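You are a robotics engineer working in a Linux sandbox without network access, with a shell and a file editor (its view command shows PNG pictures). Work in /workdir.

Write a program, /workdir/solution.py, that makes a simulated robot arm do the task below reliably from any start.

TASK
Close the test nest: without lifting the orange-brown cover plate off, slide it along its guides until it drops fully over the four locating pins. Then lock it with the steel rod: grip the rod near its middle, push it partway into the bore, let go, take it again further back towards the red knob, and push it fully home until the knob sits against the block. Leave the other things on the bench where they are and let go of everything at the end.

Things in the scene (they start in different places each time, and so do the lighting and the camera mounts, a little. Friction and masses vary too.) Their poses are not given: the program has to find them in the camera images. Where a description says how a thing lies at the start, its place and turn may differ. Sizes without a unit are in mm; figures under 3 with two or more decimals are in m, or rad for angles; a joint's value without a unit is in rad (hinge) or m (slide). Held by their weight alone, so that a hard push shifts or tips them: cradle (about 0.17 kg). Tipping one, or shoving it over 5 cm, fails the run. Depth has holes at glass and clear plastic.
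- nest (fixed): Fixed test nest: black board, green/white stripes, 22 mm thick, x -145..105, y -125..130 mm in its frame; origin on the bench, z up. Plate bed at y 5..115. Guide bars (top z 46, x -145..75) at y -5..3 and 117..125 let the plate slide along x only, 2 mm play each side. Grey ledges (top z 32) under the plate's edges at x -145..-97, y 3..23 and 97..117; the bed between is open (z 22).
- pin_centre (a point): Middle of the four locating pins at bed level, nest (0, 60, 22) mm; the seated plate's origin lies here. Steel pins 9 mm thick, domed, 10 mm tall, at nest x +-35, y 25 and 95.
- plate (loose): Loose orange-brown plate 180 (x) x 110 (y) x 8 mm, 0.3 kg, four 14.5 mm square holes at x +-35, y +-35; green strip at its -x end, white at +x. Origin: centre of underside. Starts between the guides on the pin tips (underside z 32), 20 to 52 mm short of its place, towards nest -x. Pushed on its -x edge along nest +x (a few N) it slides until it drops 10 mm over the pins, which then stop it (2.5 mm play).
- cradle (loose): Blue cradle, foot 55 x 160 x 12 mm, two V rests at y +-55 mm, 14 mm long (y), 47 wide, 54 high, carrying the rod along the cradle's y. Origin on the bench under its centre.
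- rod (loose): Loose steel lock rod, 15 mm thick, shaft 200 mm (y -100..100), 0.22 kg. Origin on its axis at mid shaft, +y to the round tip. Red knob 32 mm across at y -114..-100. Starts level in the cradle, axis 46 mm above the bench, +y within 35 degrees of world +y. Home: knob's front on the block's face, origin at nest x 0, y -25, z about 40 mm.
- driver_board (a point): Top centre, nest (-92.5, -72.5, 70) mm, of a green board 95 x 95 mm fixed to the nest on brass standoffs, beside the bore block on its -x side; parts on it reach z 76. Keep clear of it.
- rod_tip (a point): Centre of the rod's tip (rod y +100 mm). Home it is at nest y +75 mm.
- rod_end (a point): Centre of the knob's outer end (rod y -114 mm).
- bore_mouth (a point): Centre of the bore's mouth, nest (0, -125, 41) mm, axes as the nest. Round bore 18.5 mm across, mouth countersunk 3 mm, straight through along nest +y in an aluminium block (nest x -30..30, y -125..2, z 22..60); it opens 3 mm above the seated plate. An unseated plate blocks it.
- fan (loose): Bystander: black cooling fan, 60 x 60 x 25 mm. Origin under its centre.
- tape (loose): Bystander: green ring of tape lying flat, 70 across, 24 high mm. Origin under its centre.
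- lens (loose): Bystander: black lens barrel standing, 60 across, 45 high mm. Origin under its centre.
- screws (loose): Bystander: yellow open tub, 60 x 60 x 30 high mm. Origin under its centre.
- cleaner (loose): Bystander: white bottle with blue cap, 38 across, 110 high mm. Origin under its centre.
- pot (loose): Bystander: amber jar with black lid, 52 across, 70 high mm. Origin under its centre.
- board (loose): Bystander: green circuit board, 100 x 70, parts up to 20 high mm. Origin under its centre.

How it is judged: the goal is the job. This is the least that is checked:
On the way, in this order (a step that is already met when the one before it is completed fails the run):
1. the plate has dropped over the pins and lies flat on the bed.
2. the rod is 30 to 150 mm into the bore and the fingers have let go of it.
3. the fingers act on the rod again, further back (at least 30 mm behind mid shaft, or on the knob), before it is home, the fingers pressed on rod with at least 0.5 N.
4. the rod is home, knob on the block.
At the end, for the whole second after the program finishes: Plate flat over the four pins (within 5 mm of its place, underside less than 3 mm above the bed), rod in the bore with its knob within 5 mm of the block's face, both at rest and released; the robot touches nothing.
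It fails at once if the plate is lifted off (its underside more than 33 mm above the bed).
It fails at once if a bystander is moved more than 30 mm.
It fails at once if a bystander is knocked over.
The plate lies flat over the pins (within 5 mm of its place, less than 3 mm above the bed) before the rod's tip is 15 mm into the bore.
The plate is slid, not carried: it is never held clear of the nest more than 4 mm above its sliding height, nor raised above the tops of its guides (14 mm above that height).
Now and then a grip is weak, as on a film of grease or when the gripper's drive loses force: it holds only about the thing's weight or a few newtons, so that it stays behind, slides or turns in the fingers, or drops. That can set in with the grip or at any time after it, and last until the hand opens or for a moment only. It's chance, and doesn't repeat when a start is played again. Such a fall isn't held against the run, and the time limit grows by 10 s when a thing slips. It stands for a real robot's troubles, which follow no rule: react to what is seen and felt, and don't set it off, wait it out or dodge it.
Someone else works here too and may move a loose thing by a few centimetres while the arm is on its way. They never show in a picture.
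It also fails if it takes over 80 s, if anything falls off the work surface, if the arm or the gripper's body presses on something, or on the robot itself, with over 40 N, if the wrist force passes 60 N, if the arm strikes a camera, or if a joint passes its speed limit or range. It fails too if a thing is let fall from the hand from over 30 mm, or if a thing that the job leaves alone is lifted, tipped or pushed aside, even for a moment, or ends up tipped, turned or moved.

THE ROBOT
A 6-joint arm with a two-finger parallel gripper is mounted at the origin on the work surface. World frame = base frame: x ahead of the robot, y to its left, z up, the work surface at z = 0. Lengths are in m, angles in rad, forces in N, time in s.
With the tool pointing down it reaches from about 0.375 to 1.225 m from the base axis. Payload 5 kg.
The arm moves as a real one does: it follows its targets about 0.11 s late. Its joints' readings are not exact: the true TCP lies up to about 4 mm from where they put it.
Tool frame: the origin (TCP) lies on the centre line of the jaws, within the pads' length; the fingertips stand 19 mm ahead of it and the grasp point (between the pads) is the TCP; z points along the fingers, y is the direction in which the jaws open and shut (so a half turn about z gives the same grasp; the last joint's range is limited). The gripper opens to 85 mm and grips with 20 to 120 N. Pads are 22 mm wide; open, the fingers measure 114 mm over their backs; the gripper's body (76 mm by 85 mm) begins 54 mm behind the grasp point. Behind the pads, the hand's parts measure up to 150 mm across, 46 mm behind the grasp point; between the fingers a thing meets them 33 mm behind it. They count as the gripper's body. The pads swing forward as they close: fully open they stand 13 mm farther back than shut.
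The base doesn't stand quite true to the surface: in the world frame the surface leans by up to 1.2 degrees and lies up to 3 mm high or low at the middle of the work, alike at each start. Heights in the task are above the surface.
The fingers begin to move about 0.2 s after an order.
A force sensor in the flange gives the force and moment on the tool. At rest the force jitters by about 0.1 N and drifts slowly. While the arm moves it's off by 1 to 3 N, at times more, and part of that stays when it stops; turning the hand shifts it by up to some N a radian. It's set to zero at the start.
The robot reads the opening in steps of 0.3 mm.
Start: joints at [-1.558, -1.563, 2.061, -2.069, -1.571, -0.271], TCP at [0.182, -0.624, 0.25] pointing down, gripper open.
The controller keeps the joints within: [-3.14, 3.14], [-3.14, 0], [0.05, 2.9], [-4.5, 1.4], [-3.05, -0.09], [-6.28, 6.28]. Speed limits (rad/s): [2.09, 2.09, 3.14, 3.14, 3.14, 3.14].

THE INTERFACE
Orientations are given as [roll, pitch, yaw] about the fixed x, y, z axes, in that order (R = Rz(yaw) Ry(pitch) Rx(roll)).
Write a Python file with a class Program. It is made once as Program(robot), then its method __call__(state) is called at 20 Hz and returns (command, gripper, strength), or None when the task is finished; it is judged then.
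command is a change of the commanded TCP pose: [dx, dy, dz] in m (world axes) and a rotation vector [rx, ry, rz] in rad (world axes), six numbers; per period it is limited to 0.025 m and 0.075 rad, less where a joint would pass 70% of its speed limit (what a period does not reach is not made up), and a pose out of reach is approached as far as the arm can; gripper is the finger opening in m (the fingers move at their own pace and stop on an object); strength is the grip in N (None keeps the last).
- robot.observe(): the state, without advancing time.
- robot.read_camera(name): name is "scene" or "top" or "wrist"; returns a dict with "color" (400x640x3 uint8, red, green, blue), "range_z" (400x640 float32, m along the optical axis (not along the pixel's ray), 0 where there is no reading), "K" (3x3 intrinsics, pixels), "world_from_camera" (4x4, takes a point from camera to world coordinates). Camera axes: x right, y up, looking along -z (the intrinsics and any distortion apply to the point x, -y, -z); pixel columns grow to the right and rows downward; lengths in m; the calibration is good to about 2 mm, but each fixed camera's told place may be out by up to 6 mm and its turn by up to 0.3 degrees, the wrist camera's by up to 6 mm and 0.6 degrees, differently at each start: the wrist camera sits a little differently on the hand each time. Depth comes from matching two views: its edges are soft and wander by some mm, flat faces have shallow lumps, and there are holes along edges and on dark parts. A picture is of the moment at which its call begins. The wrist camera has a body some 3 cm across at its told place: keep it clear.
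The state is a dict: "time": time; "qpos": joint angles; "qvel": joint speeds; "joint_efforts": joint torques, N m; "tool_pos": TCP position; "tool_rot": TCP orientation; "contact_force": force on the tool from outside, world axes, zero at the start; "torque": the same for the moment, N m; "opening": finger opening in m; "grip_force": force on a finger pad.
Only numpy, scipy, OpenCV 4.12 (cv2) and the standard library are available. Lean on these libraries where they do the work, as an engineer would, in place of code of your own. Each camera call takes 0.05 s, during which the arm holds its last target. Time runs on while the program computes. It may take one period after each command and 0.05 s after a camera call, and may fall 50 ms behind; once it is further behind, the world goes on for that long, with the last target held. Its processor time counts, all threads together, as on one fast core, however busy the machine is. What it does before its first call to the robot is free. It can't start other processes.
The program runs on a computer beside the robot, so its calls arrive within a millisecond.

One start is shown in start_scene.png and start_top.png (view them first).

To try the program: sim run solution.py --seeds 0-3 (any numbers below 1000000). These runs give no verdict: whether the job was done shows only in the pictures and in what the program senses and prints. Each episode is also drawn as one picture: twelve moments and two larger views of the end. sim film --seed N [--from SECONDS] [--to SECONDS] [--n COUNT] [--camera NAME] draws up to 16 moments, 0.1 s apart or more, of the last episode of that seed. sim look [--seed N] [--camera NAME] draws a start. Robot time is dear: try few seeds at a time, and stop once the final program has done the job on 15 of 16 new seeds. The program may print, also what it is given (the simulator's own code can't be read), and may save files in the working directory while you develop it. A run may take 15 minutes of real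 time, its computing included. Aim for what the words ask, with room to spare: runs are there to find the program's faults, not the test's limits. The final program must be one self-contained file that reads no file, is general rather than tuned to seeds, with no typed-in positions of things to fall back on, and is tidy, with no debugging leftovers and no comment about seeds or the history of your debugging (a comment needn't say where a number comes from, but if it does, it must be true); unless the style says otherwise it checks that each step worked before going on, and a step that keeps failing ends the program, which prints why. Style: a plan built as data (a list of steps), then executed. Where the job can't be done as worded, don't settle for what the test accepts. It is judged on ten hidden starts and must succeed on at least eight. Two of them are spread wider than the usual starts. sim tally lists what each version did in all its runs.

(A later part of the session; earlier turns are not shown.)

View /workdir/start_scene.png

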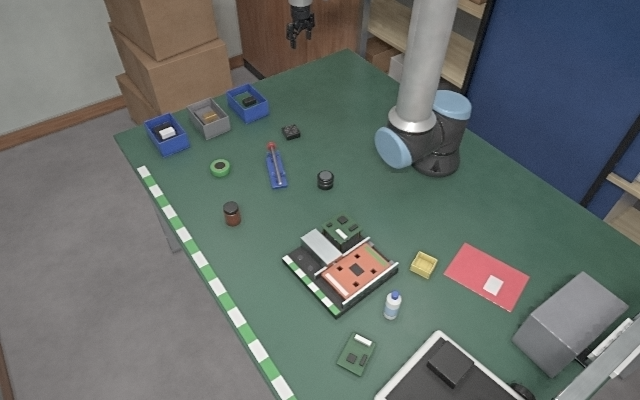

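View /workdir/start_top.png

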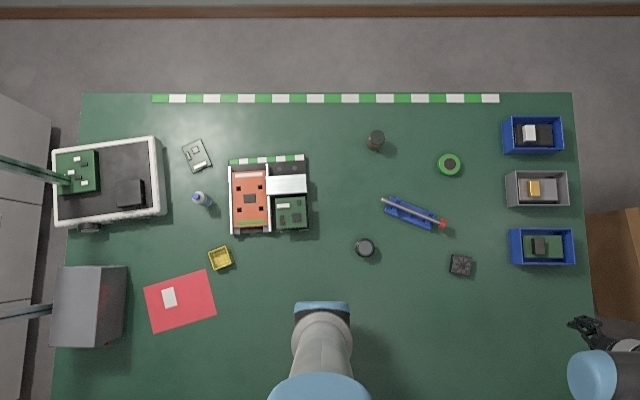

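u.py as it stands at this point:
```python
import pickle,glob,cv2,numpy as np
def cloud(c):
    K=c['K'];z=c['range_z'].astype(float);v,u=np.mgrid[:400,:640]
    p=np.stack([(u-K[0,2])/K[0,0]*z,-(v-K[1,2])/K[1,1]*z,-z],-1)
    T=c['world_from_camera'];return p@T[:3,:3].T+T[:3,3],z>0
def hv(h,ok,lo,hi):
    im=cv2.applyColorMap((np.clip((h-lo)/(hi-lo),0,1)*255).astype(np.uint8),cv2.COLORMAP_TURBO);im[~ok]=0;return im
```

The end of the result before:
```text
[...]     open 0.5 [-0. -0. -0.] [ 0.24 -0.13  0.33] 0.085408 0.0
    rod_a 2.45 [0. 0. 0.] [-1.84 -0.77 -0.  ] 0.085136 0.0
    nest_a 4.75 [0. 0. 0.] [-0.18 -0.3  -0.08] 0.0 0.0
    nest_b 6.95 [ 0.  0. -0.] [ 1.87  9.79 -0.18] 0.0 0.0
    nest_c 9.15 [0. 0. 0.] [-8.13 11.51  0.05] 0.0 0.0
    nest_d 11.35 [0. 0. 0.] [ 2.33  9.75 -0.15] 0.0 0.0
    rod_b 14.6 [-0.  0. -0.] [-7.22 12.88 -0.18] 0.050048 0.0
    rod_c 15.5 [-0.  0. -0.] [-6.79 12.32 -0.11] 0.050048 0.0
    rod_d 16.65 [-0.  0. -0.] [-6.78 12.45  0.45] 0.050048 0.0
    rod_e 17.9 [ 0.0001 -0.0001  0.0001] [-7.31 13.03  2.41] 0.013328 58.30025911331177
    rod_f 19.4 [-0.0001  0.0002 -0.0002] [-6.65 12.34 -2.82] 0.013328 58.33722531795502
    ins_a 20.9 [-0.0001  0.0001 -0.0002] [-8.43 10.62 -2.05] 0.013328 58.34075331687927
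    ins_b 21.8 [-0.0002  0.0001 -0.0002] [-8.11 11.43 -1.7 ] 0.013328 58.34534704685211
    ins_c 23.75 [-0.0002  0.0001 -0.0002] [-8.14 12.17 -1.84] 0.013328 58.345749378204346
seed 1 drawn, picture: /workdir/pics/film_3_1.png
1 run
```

```bash
cd /workdir; python3 -c "
from u import *
D=pickle.load(open(sorted(glob.glob('d/p1*'))[-1],'rb'));k=D['coarse'][0]
for nm,L in(('m',['nest_a','nest_b','nest_c','nest_d','rod_a','rod_b']),('m2',['rod_c','rod_d','rod_e','ins_a','ins_b','ins_c'])):
  r=[]
  for n in L:
    P,ok=cloud(D[n]);h=P[...,2]-P[...,:2]@k[:2]-k[2]
    r.append(np.hstack([D[n]['color'][...,::-1],hv(h,ok,-.01,.09 if n!='ins_a' else .17)]))
  cv2.imwrite(nm+'.png',np.vstack(r[:3]));cv2.imwrite(nm+'b.png',np.vstack(r[3:]))
"
```

View /workdir/m.png

View /workdir/mb.png

View /workdir/m2.png

View /workdir/m2b.png

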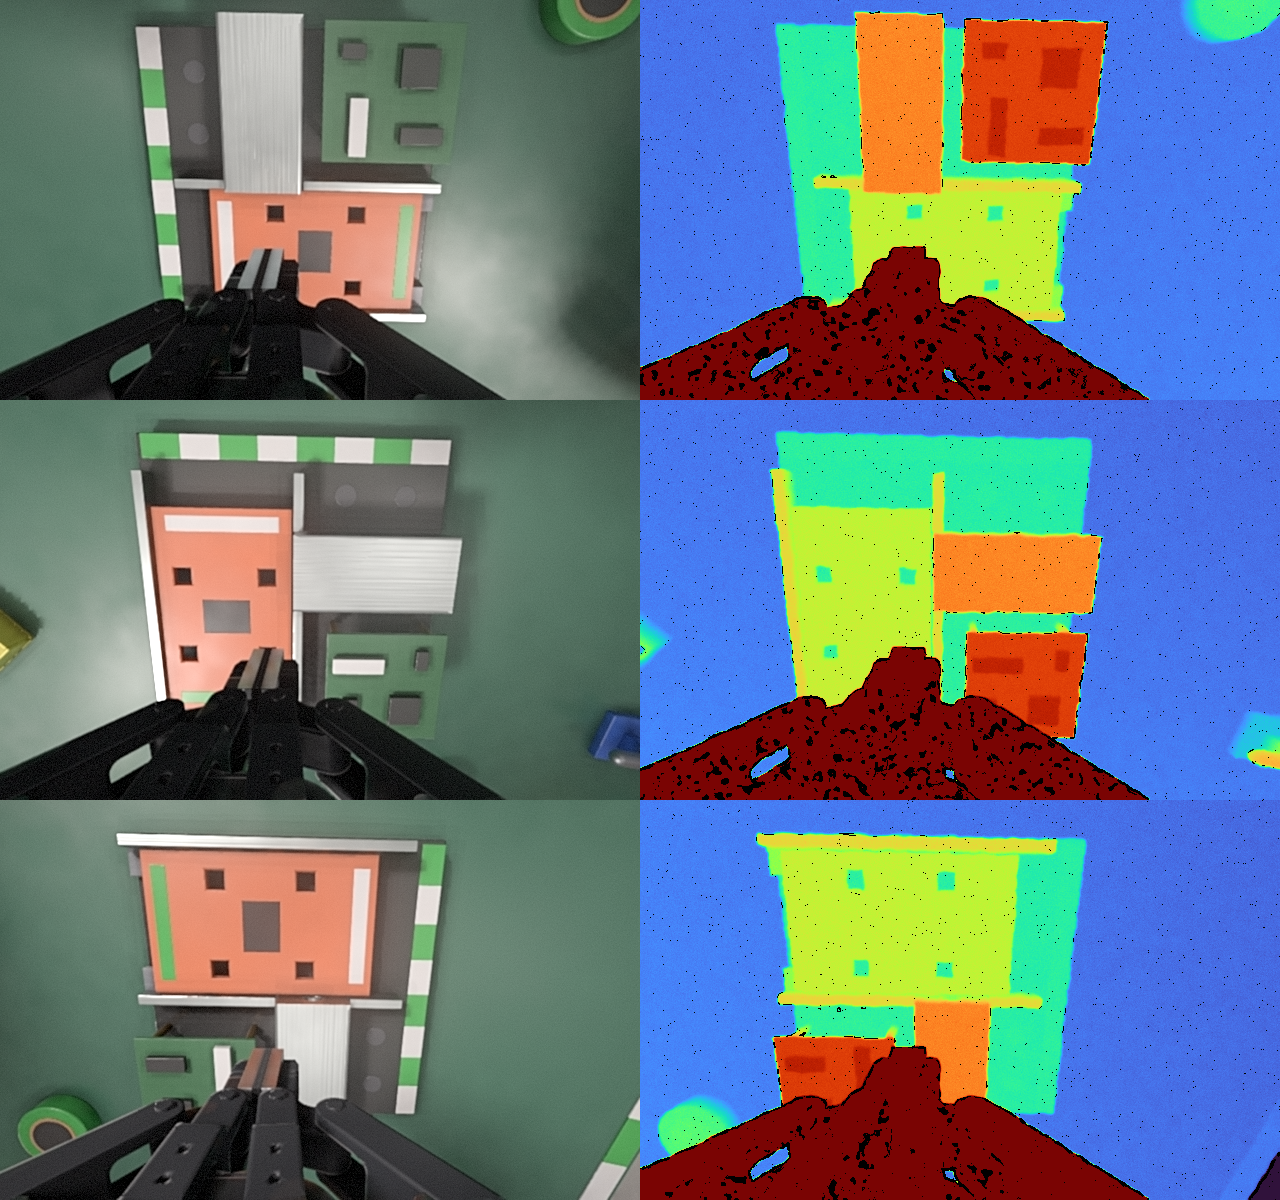

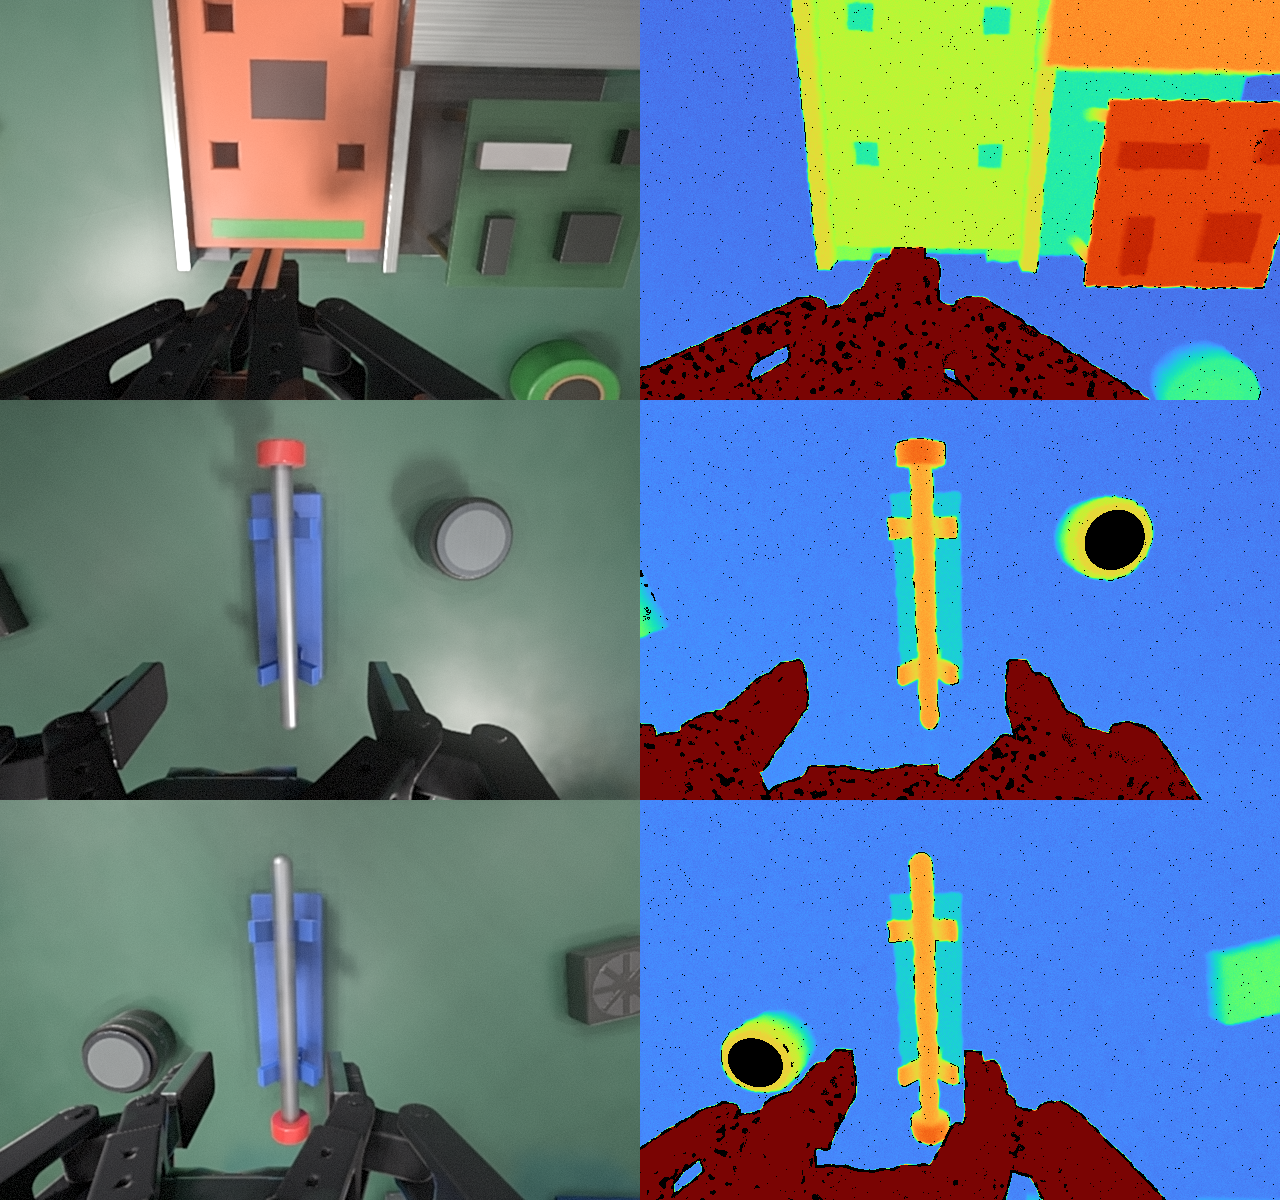

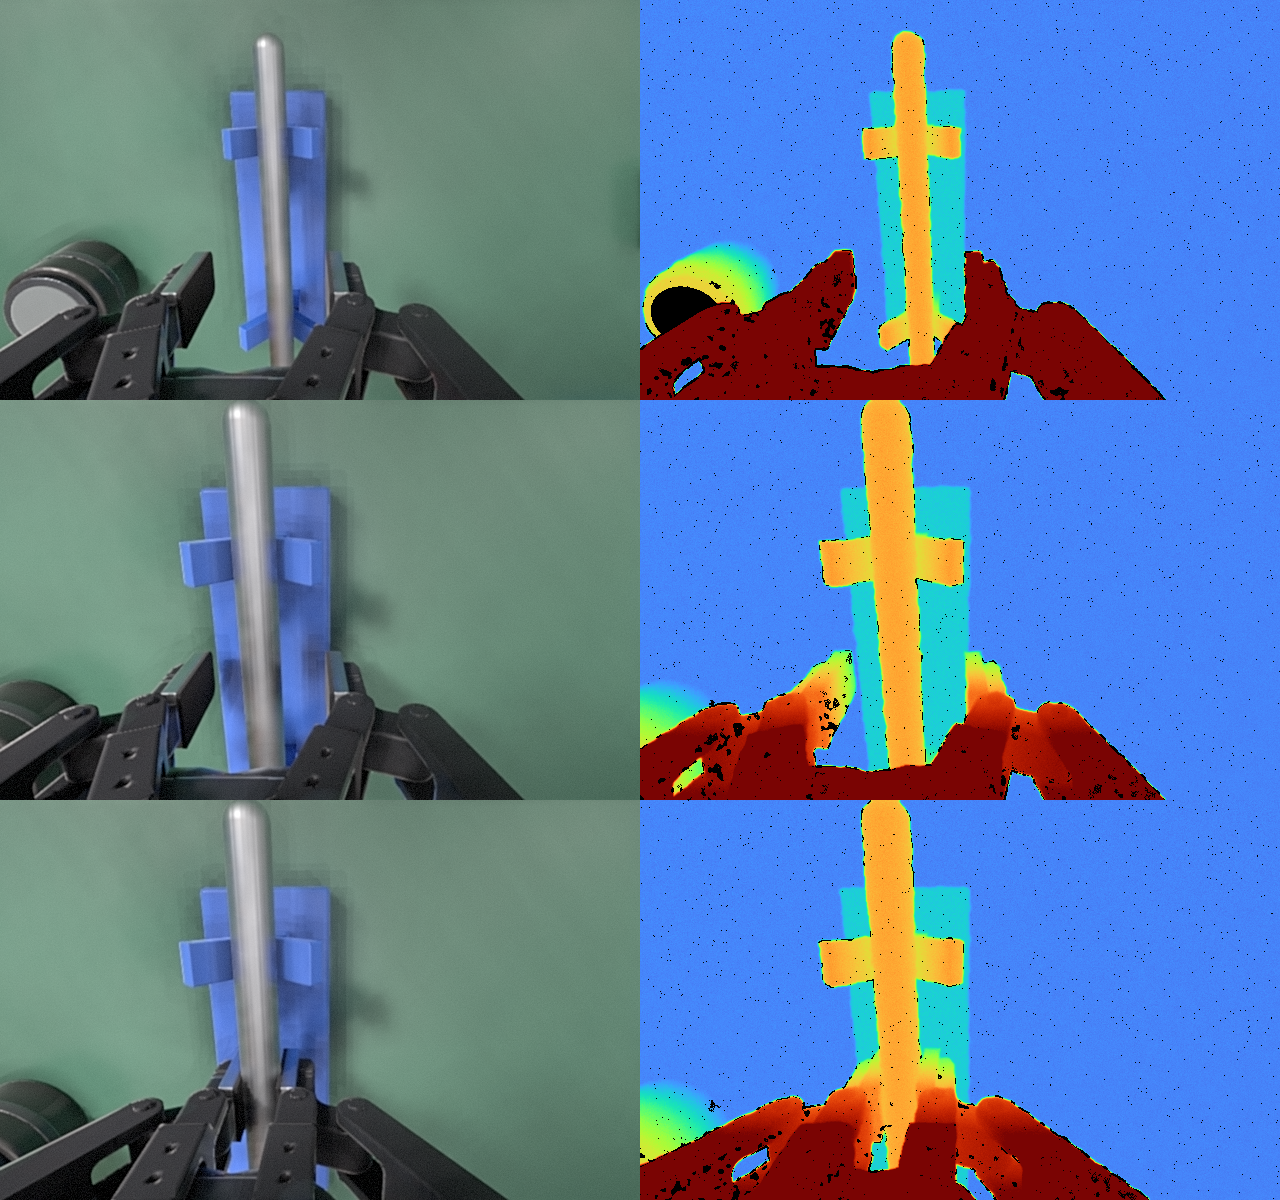

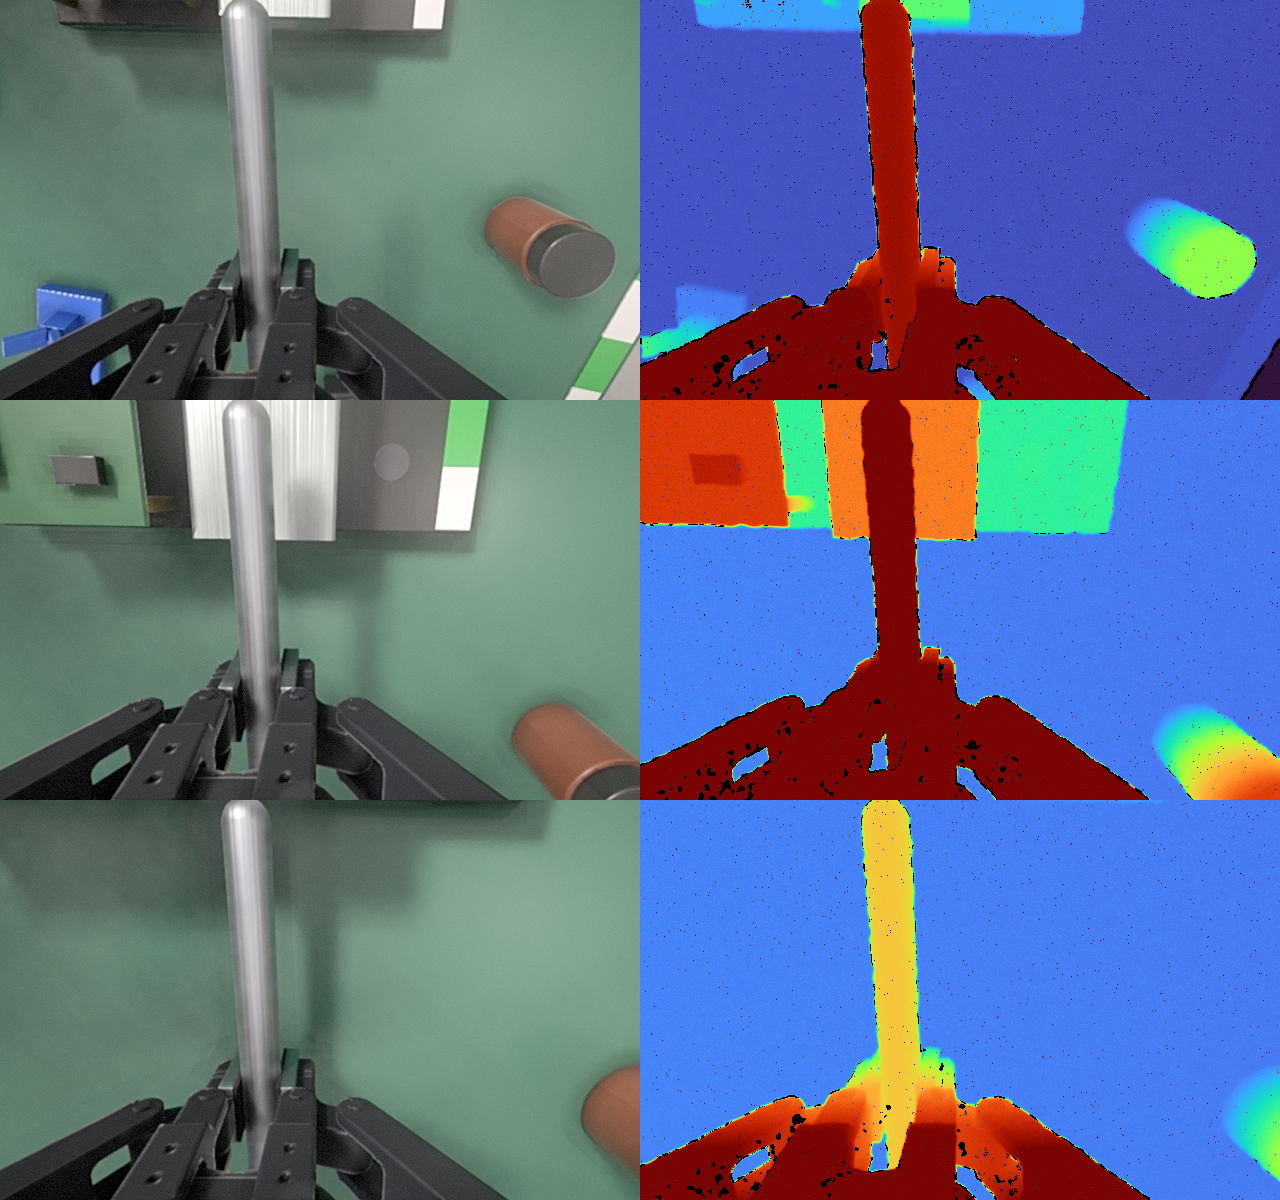

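```bash
cd /workdir; cat > a1.py <<'E'
from u import *
from scipy.spatial.transform import Rotation as Rot
D=pickle.load(open(sorted(glob.glob('d/p1*'))[-1],'rb'))
rows=[]
def sc(a,b,col,r1,r2,s=6):
    im=np.full((int((r2[1]-r2[0])*s),int((r1[1]-r1[0])*s),3),255,np.uint8)
    for g in range(-100,101,10):
        cv2.line(im,(int((g-r1[0])*s),0),(int((g-r1[0])*s),999),(0,0,255) if g==0 else (200,200,200));cv2.line(im,(0,int((g-r2[0])*s)),(1999,int((g-r2[0])*s)),(0,0,255) if g==0 else (200,200,200))
    for x,y,c in zip(a,b,col): cv2.circle(im,(int((x-r1[0])*s),int((y-r2[0])*s)),1,[int(v) for v in c],-1)
    return im
for n in('nest_a','nest_c','ins_a','rod_a'):
    c=D[n];P,ok=cloud(c);st=c['st'];Q=(P-st['tool_pos'])@Rot.from_euler('xyz',st['tool_rot']).as_matrix()*1000
    m=ok&(Q[...,2]>-40)&(Q[...,2]<40)&(abs(Q[...,1])<60);q=Q[m];col=hv(Q[...,2],ok,-40,25)[m]
    rows.append(np.hstack([sc(q[:,0],q[:,2],col,(-30,40),(-40,30)),sc(q[:,1],q[:,2],col,(-60,60),(-40,30)),sc(q[:,1],q[:,0],col,(-60,60),(-30,40))]))
cv2.imwrite('m.png',np.vstack(rows))
cv2.imwrite('m2.png',np.vstack([np.hstack([cv2.resize(x[230:330,200:330],None,fx=5,fy=5,interpolation=cv2.INTER_NEAREST) for x in (D[n]['color'][...,::-1],hv(D[n]['range_z'],D[n]['range_z']>0,.1,.18))]) for n in('nest_a','nest_c')]))
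E
python3 a1.py
```

View /workdir/m.png

View /workdir/m2.png

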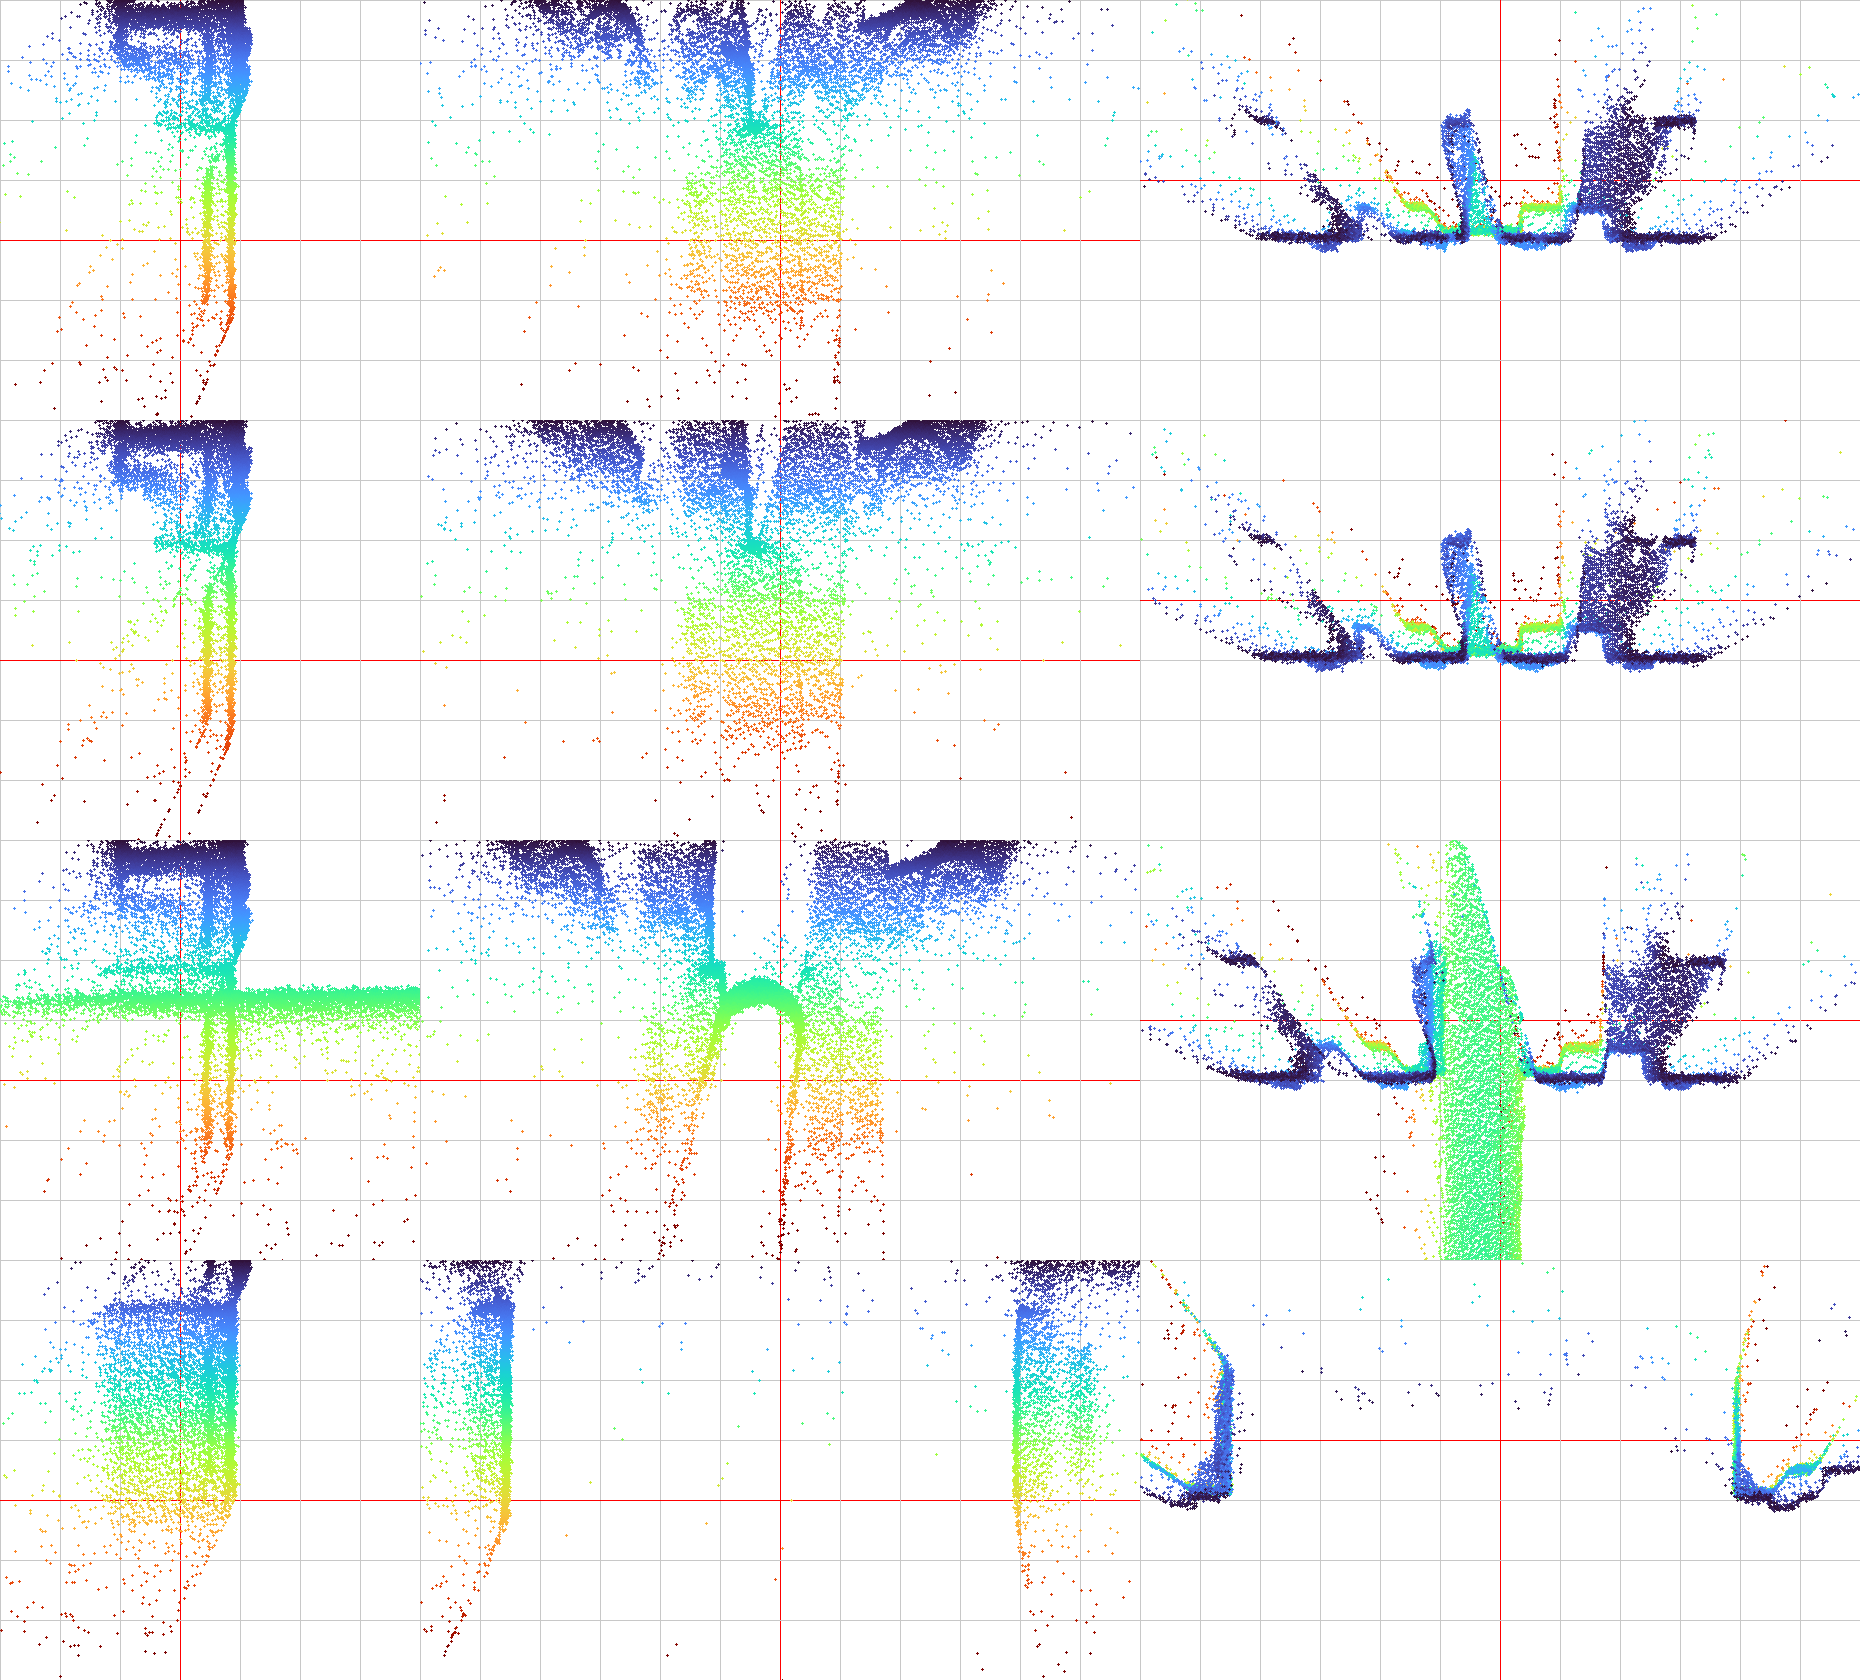

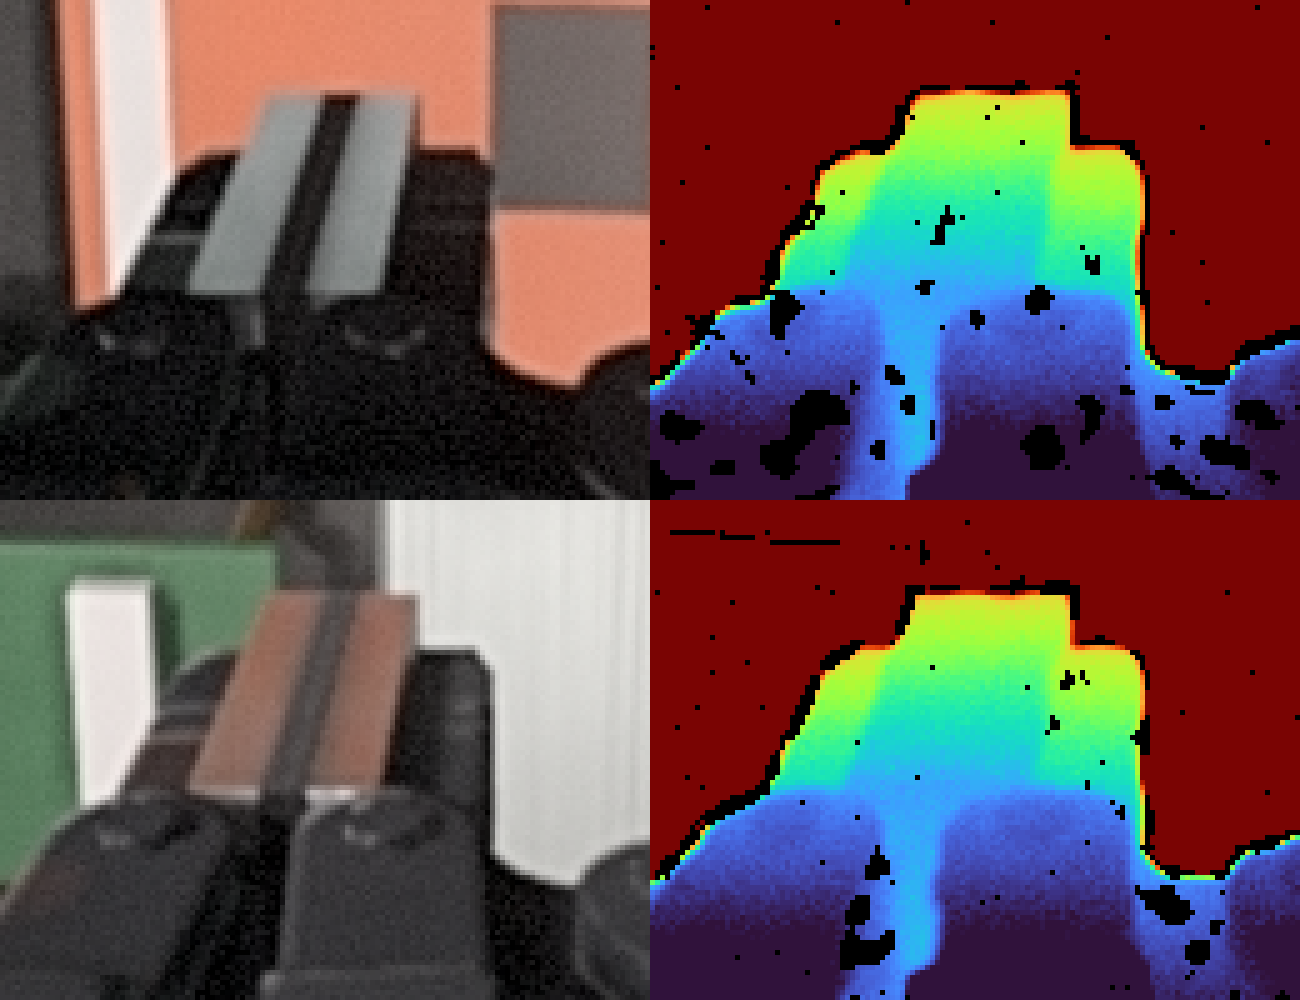

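```bash
cd /workdir; cat > a2.py <<'E'
from u import *
from scipy.spatial.transform import Rotation as Rot
np.set_printoptions(precision=3,suppress=True,linewidth=200)
D=pickle.load(open(sorted(glob.glob('d/p1*'))[-1],'rb'))
for s in D['log'][::3]:
    if s['time']>14:
        R=Rot.from_euler('xyz',s['tool_rot']).as_matrix()
        print('%.2f'%s['time'],s['tool_pos'],s['contact_force']@R,s['torque']@R,'%.4f %.1f'%(s['opening'],s['grip_force']))
for n in D:
    if isinstance(D[n],dict) and 'st' in D[n]:
        P,ok=cloud(D[n]);Q=P[ok&(abs(P[...,2])<.015)&(P[...,0]<.8)][::5]
        for i in range(6):
            A=np.c_[Q[:,:2]-D[n]['st']['tool_pos'][:2],np.ones(len(Q))];k=np.linalg.lstsq(A,Q[:,2],rcond=None)[0];r=Q[:,2]-A@k;Q=Q[abs(r)<2.5*r.std()]
        print(n,D[n]['st']['tool_pos'],k*1000,r.std()*1000,D[n]['st']['qpos'])
E
python3 a2.py; for s in $(seq 10 33); do sim look --seed $s --camera top; done | awk '{print $2}' > l.txt; python3 -c "
import cv2,numpy as np
im=[cv2.imread(f.strip())[90:330,140:540] for f in open('l.txt')]
cv2.imwrite('m.png',np.vstack([np.hstack(im[i:i+4]) for i in range(0,24,4)]))"
```

View /workdir/m.png

View /workdir/pics/film_3_1.png

```text
14.15 [ 0.441 -0.37   0.159] [11.926 -5.339 -0.382] [ 0.033 -0.066 -0.164] 0.0500 0.0
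14.30 [ 0.442 -0.379  0.159] [12.565 -6.588  0.007] [ 0.042 -0.002 -0.169] 0.0500 0.0
14.45 [ 0.442 -0.38   0.159] [13.12  -7.364 -0.002] [ 0.044  0.065 -0.173] 0.0500 0.0
14.60 [ 0.442 -0.38   0.159] [13.124 -6.767  0.18 ] [ 0.048  0.074 -0.166] 0.0500 0.0
14.80 [ 0.442 -0.38   0.154] [12.688 -6.042 -1.936] [ 0.029  0.074 -0.162] 0.0500 0.0
14.95 [ 0.442 -0.38   0.13 ] [11.641 -7.328  0.045] [ 0.044  0.074 -0.162] 0.0500 0.0
15.10 [ 0.442 -0.38   0.1  ] [11.261 -7.075  0.826] [ 0.042  0.079 -0.163] 0.0500 0.0
15.25 [ 0.442 -0.38   0.089] [12.986 -6.453  0.876] [ 0.041  0.071 -0.158] 0.0500 0.0
15.40 [ 0.442 -0.38   0.089] [12.876 -6.124 -0.086] [ 0.037  0.073 -0.166] 0.0500 0.0
15.60 [ 0.442 -0.38   0.089] [12.538 -6.513 -0.2  ] [ 0.045  0.075 -0.165] 0.0500 0.0
15.75 [ 0.442 -0.38   0.085] [13.562 -6.837 -0.07 ] [ 0.045  0.076 -0.163] 0.0500 0.0
15.90 [ 0.442 -0.38   0.073] [12.617 -6.349  0.32 ] [ 0.035  0.067 -0.172] 0.0500 0.0
16.05 [ 0.442 -0.38   0.056] [12.43  -6.825  0.403] [ 0.041  0.071 -0.167] 0.0500 0.0
16.20 [ 0.442 -0.38   0.042] [13.087 -7.543  0.124] [ 0.04   0.078 -0.169] 0.0500 0.0
16.35 [ 0.442 -0.38   0.035] [12.449 -6.737  0.092] [ 0.041  0.072 -0.158] 0.0500 0.0
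16.50 [ 0.442 -0.38   0.035] [12.464 -6.535 -0.394] [ 0.044  0.072 -0.164] 0.0500 0.0
16.65 [ 0.442 -0.38   0.035] [12.679 -6.342 -0.447] [ 0.042  0.075 -0.17 ] 0.0500 0.0
16.85 [ 0.442 -0.38   0.035] [12.643 -6.788 -0.478] [ 0.041  0.076 -0.163] 0.0500 0.0
17.00 [ 0.442 -0.38   0.035] [12.716 -6.488 -0.589] [ 0.035  0.07  -0.164] 0.0367 0.0
17.15 [ 0.442 -0.38   0.035] [14.572 -4.953 -4.344] [ 0.274  0.422 -0.241] 0.0144 15.8
17.30 [ 0.442 -0.38   0.035] [13.669 -7.324 -2.678] [ 0.129  0.217 -0.188] 0.0133 58.3
17.45 [ 0.442 -0.38   0.035] [13.526 -6.975 -3.043] [ 0.126  0.214 -0.187] 0.0133 58.3
17.60 [ 0.442 -0.38   0.035] [13.051 -6.706 -2.962] [ 0.133  0.216 -0.195] 0.0133 58.3
17.75 [ 0.442 -0.38   0.035] [12.816 -6.457 -3.082] [ 0.132  0.216 -0.186] 0.0133 58.3
17.90 [ 0.442 -0.38   0.035] [13.28  -6.845 -2.413] [ 0.131  0.214 -0.195] 0.0133 58.3
18.10 [ 0.442 -0.38   0.036] [12.709 -5.832  2.857] [ 0.048  0.113 -0.154] 0.0133 58.3
18.25 [ 0.442 -0.38   0.045] [12.602 -5.901  2.551] [ 0.04   0.098 -0.16 ] 0.0133 58.3
18.40 [ 0.442 -0.38   0.061] [12.096 -5.25   3.404] [ 0.039  0.088 -0.155] 0.0133 58.3
18.55 [ 0.442 -0.38   0.082] [12.797 -7.146  1.769] [ 0.041  0.093 -0.168] 0.0133 58.3
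18.70 [ 0.442 -0.38   0.104] [12.093 -6.198  2.032] [ 0.048  0.09  -0.162] 0.0133 58.3
18.85 [ 0.442 -0.38   0.123] [13.663 -5.661  1.619] [ 0.04   0.088 -0.161] 0.0133 58.3
19.00 [ 0.442 -0.38   0.135] [12.951 -6.668  2.419] [ 0.041  0.096 -0.166] 0.0133 58.3
19.15 [ 0.442 -0.38   0.138] [12.225 -6.485  3.062] [ 0.05   0.091 -0.167] 0.0133 58.3
19.30 [ 0.442 -0.38   0.138] [12.472 -6.625  2.796] [ 0.04   0.098 -0.163] 0.0133 58.3
19.50 [ 0.442 -0.38   0.138] [12.412 -6.897  2.477] [ 0.083  0.042 -0.157] 0.0133 58.3
19.65 [ 0.447 -0.373  0.139] [10.621 -8.811  2.015] [ 0.234 -0.125 -0.169] 0.0133 58.3
19.80 [ 0.465 -0.35   0.139] [ 9.667 -5.537  2.194] [ 0.185 -0.071 -0.157] 0.0133 58.3
19.95 [ 0.493 -0.314  0.139] [12.248 -6.801  2.677] [ 0.11   0.025 -0.161] 0.0133 58.3
20.10 [ 0.525 -0.271  0.14 ] [14.208 -6.838  3.612] [ 0.037  0.112 -0.159] 0.0133 58.3
20.25 [ 0.557 -0.23   0.14 ] [14.506 -3.995  2.091] [-0.051  0.186 -0.161] 0.0133 58.3
20.40 [ 0.582 -0.196  0.14 ] [13.653 -5.512  3.043] [-0.139  0.252 -0.157] 0.0133 58.3
20.55 [ 0.596 -0.178  0.141] [13.927 -4.251  2.148] [-0.17   0.282 -0.154] 0.0133 58.3
20.70 [ 0.598 -0.175  0.141] [13.009 -5.189  1.842] [ 0.02   0.128 -0.151] 0.0133 58.3
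20.85 [ 0.598 -0.174  0.141] [12.805 -5.845  2.095] [ 0.039  0.106 -0.155] 0.0133 58.3
21.05 [ 0.598 -0.174  0.14 ] [11.255 -5.612  0.632] [ 0.049 -0.127 -0.148] 0.0133 58.3
21.20 [ 0.595 -0.159  0.125] [13.171 -5.73   2.506] [ 0.037 -0.061 -0.146] 0.0133 58.3
21.35 [ 0.588 -0.133  0.098] [14.361 -5.901  3.301] [ 0.039  0.264 -0.143] 0.0133 58.3
21.50 [ 0.584 -0.118  0.083] [14.282 -5.869  3.382] [ 0.049  0.289 -0.146] 0.0133 58.3
21.65 [ 0.584 -0.116  0.081] [13.346 -4.982  2.009] [ 0.034  0.118 -0.145] 0.0133 58.3
21.80 [ 0.584 -0.116  0.081] [13.05  -5.104  1.708] [ 0.039  0.104 -0.143] 0.0133 58.3
22.00 [ 0.585 -0.12   0.081] [15.119 -5.321  2.507] [ 0.043  0.36  -0.15 ] 0.0133 58.3
22.15 [ 0.589 -0.138  0.081] [14.469 -4.571  2.93 ] [ 0.044  0.162 -0.148] 0.0133 58.3
22.30 [ 0.595 -0.161  0.081] [12.128 -4.366  1.983] [ 0.04  -0.148 -0.139] 0.0133 58.3
22.45 [ 0.597 -0.169  0.081] [13.259 -5.097  2.475] [ 0.048  0.041 -0.15 ] 0.0133 58.3
22.60 [ 0.597 -0.17   0.081] [14.192 -5.265  1.978] [ 0.039  0.107 -0.154] 0.0133 58.3
22.75 [ 0.597 -0.17   0.081] [13.899 -5.204  1.933] [ 0.044  0.115 -0.147] 0.0133 58.3
22.90 [ 0.597 -0.17   0.077] [13.527 -4.493  0.746] [ 0.034  0.114 -0.144] 0.0133 58.3
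23.05 [ 0.597 -0.17   0.065] [13.823 -4.94   2.405] [ 0.039  0.109 -0.137] 0.0133 58.3
23.20 [ 0.597 -0.17   0.049] [13.402 -3.912  2.206] [ 0.042  0.111 -0.143] 0.0133 58.3
23.35 [ 0.597 -0.17   0.036] [13.24  -6.193  2.348] [ 0.038  0.112 -0.14 ] 0.0133 58.3
23.50 [ 0.597 -0.17   0.032] [13.583 -5.386  2.147] [ 0.041  0.112 -0.142] 0.0133 58.3
23.65 [ 0.597 -0.17   0.032] [13.499 -5.386  1.916] [ 0.034  0.107 -0.149] 0.0133 58.3
open [ 0.182 -0.624  0.25 ] [ 4.772 17.13  -6.304] 0.7494470312836289 [-1.558 -1.563  2.061 -2.069 -1.571 -0.271]
rod_a [ 0.442 -0.38   0.159] [ 1.571 17.508 -4.692] 0.665689866685594 [-1.013 -1.576  2.268 -2.263 -1.571  0.523]
nest_a [0.519 0.063 0.194] [-4.242 15.345 -1.604] 0.6863079313053514 [-0.218 -1.734  2.331 -2.168 -1.571  1.108]
nest_b [0.519 0.063 0.194] [-9.551 13.595 -1.636] 0.689686947204473 [-0.218 -1.734  2.331 -2.168 -1.571 -0.463]
nest_c [0.519 0.063 0.194] [-7.899  8.251 -1.546] 0.7039718351118917 [-0.218 -1.734  2.331 -2.168 -1.571 -2.033]
nest_d [0.407 0.097 0.104] [-9.799 13.341 -1.383] 0.6157067547907228 [-0.194 -1.811  2.59  -2.349 -1.571 -0.439]
rod_b [ 0.442 -0.38   0.159] [-3.502 11.418 -4.619] 0.6702021899702126 [-1.013 -1.576  2.268 -2.263 -1.571 -2.619]
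rod_c [ 0.442 -0.38   0.089] [-3.505 11.274 -4.642] 0.625857235915301 [-1.013 -1.469  2.325 -2.427 -1.571 -2.619]
rod_d [ 0.442 -0.38   0.035] [-3.468 11.338 -4.658] 0.5944075893122818 [-1.013 -1.371  2.358 -2.557 -1.571 -2.619]
rod_e [ 0.442 -0.38   0.035] [-3.537 11.45  -4.667] 0.5880300547507077 [-1.013 -1.372  2.358 -2.557 -1.571 -2.619]
rod_f [ 0.442 -0.38   0.138] [-3.415 11.276 -4.603] 0.6488375513761943 [-1.013 -1.548  2.286 -2.309 -1.571 -2.619]
ins_a [ 0.598 -0.174  0.141] [-5.747  9.751 -3.15 ] 0.6629151206313256 [-0.567 -1.485  2.214 -2.299 -1.571 -2.382]
ins_b [ 0.584 -0.116  0.081] [-6.299  9.594 -2.789] 0.6021719938107769 [-0.493 -1.438  2.308 -2.44  -1.571 -2.308]
ins_c [ 0.597 -0.17   0.032] [-5.849  9.751 -3.153] 0.58760388155495 [-0.561 -1.317  2.289 -2.542 -1.571 -2.376]
```

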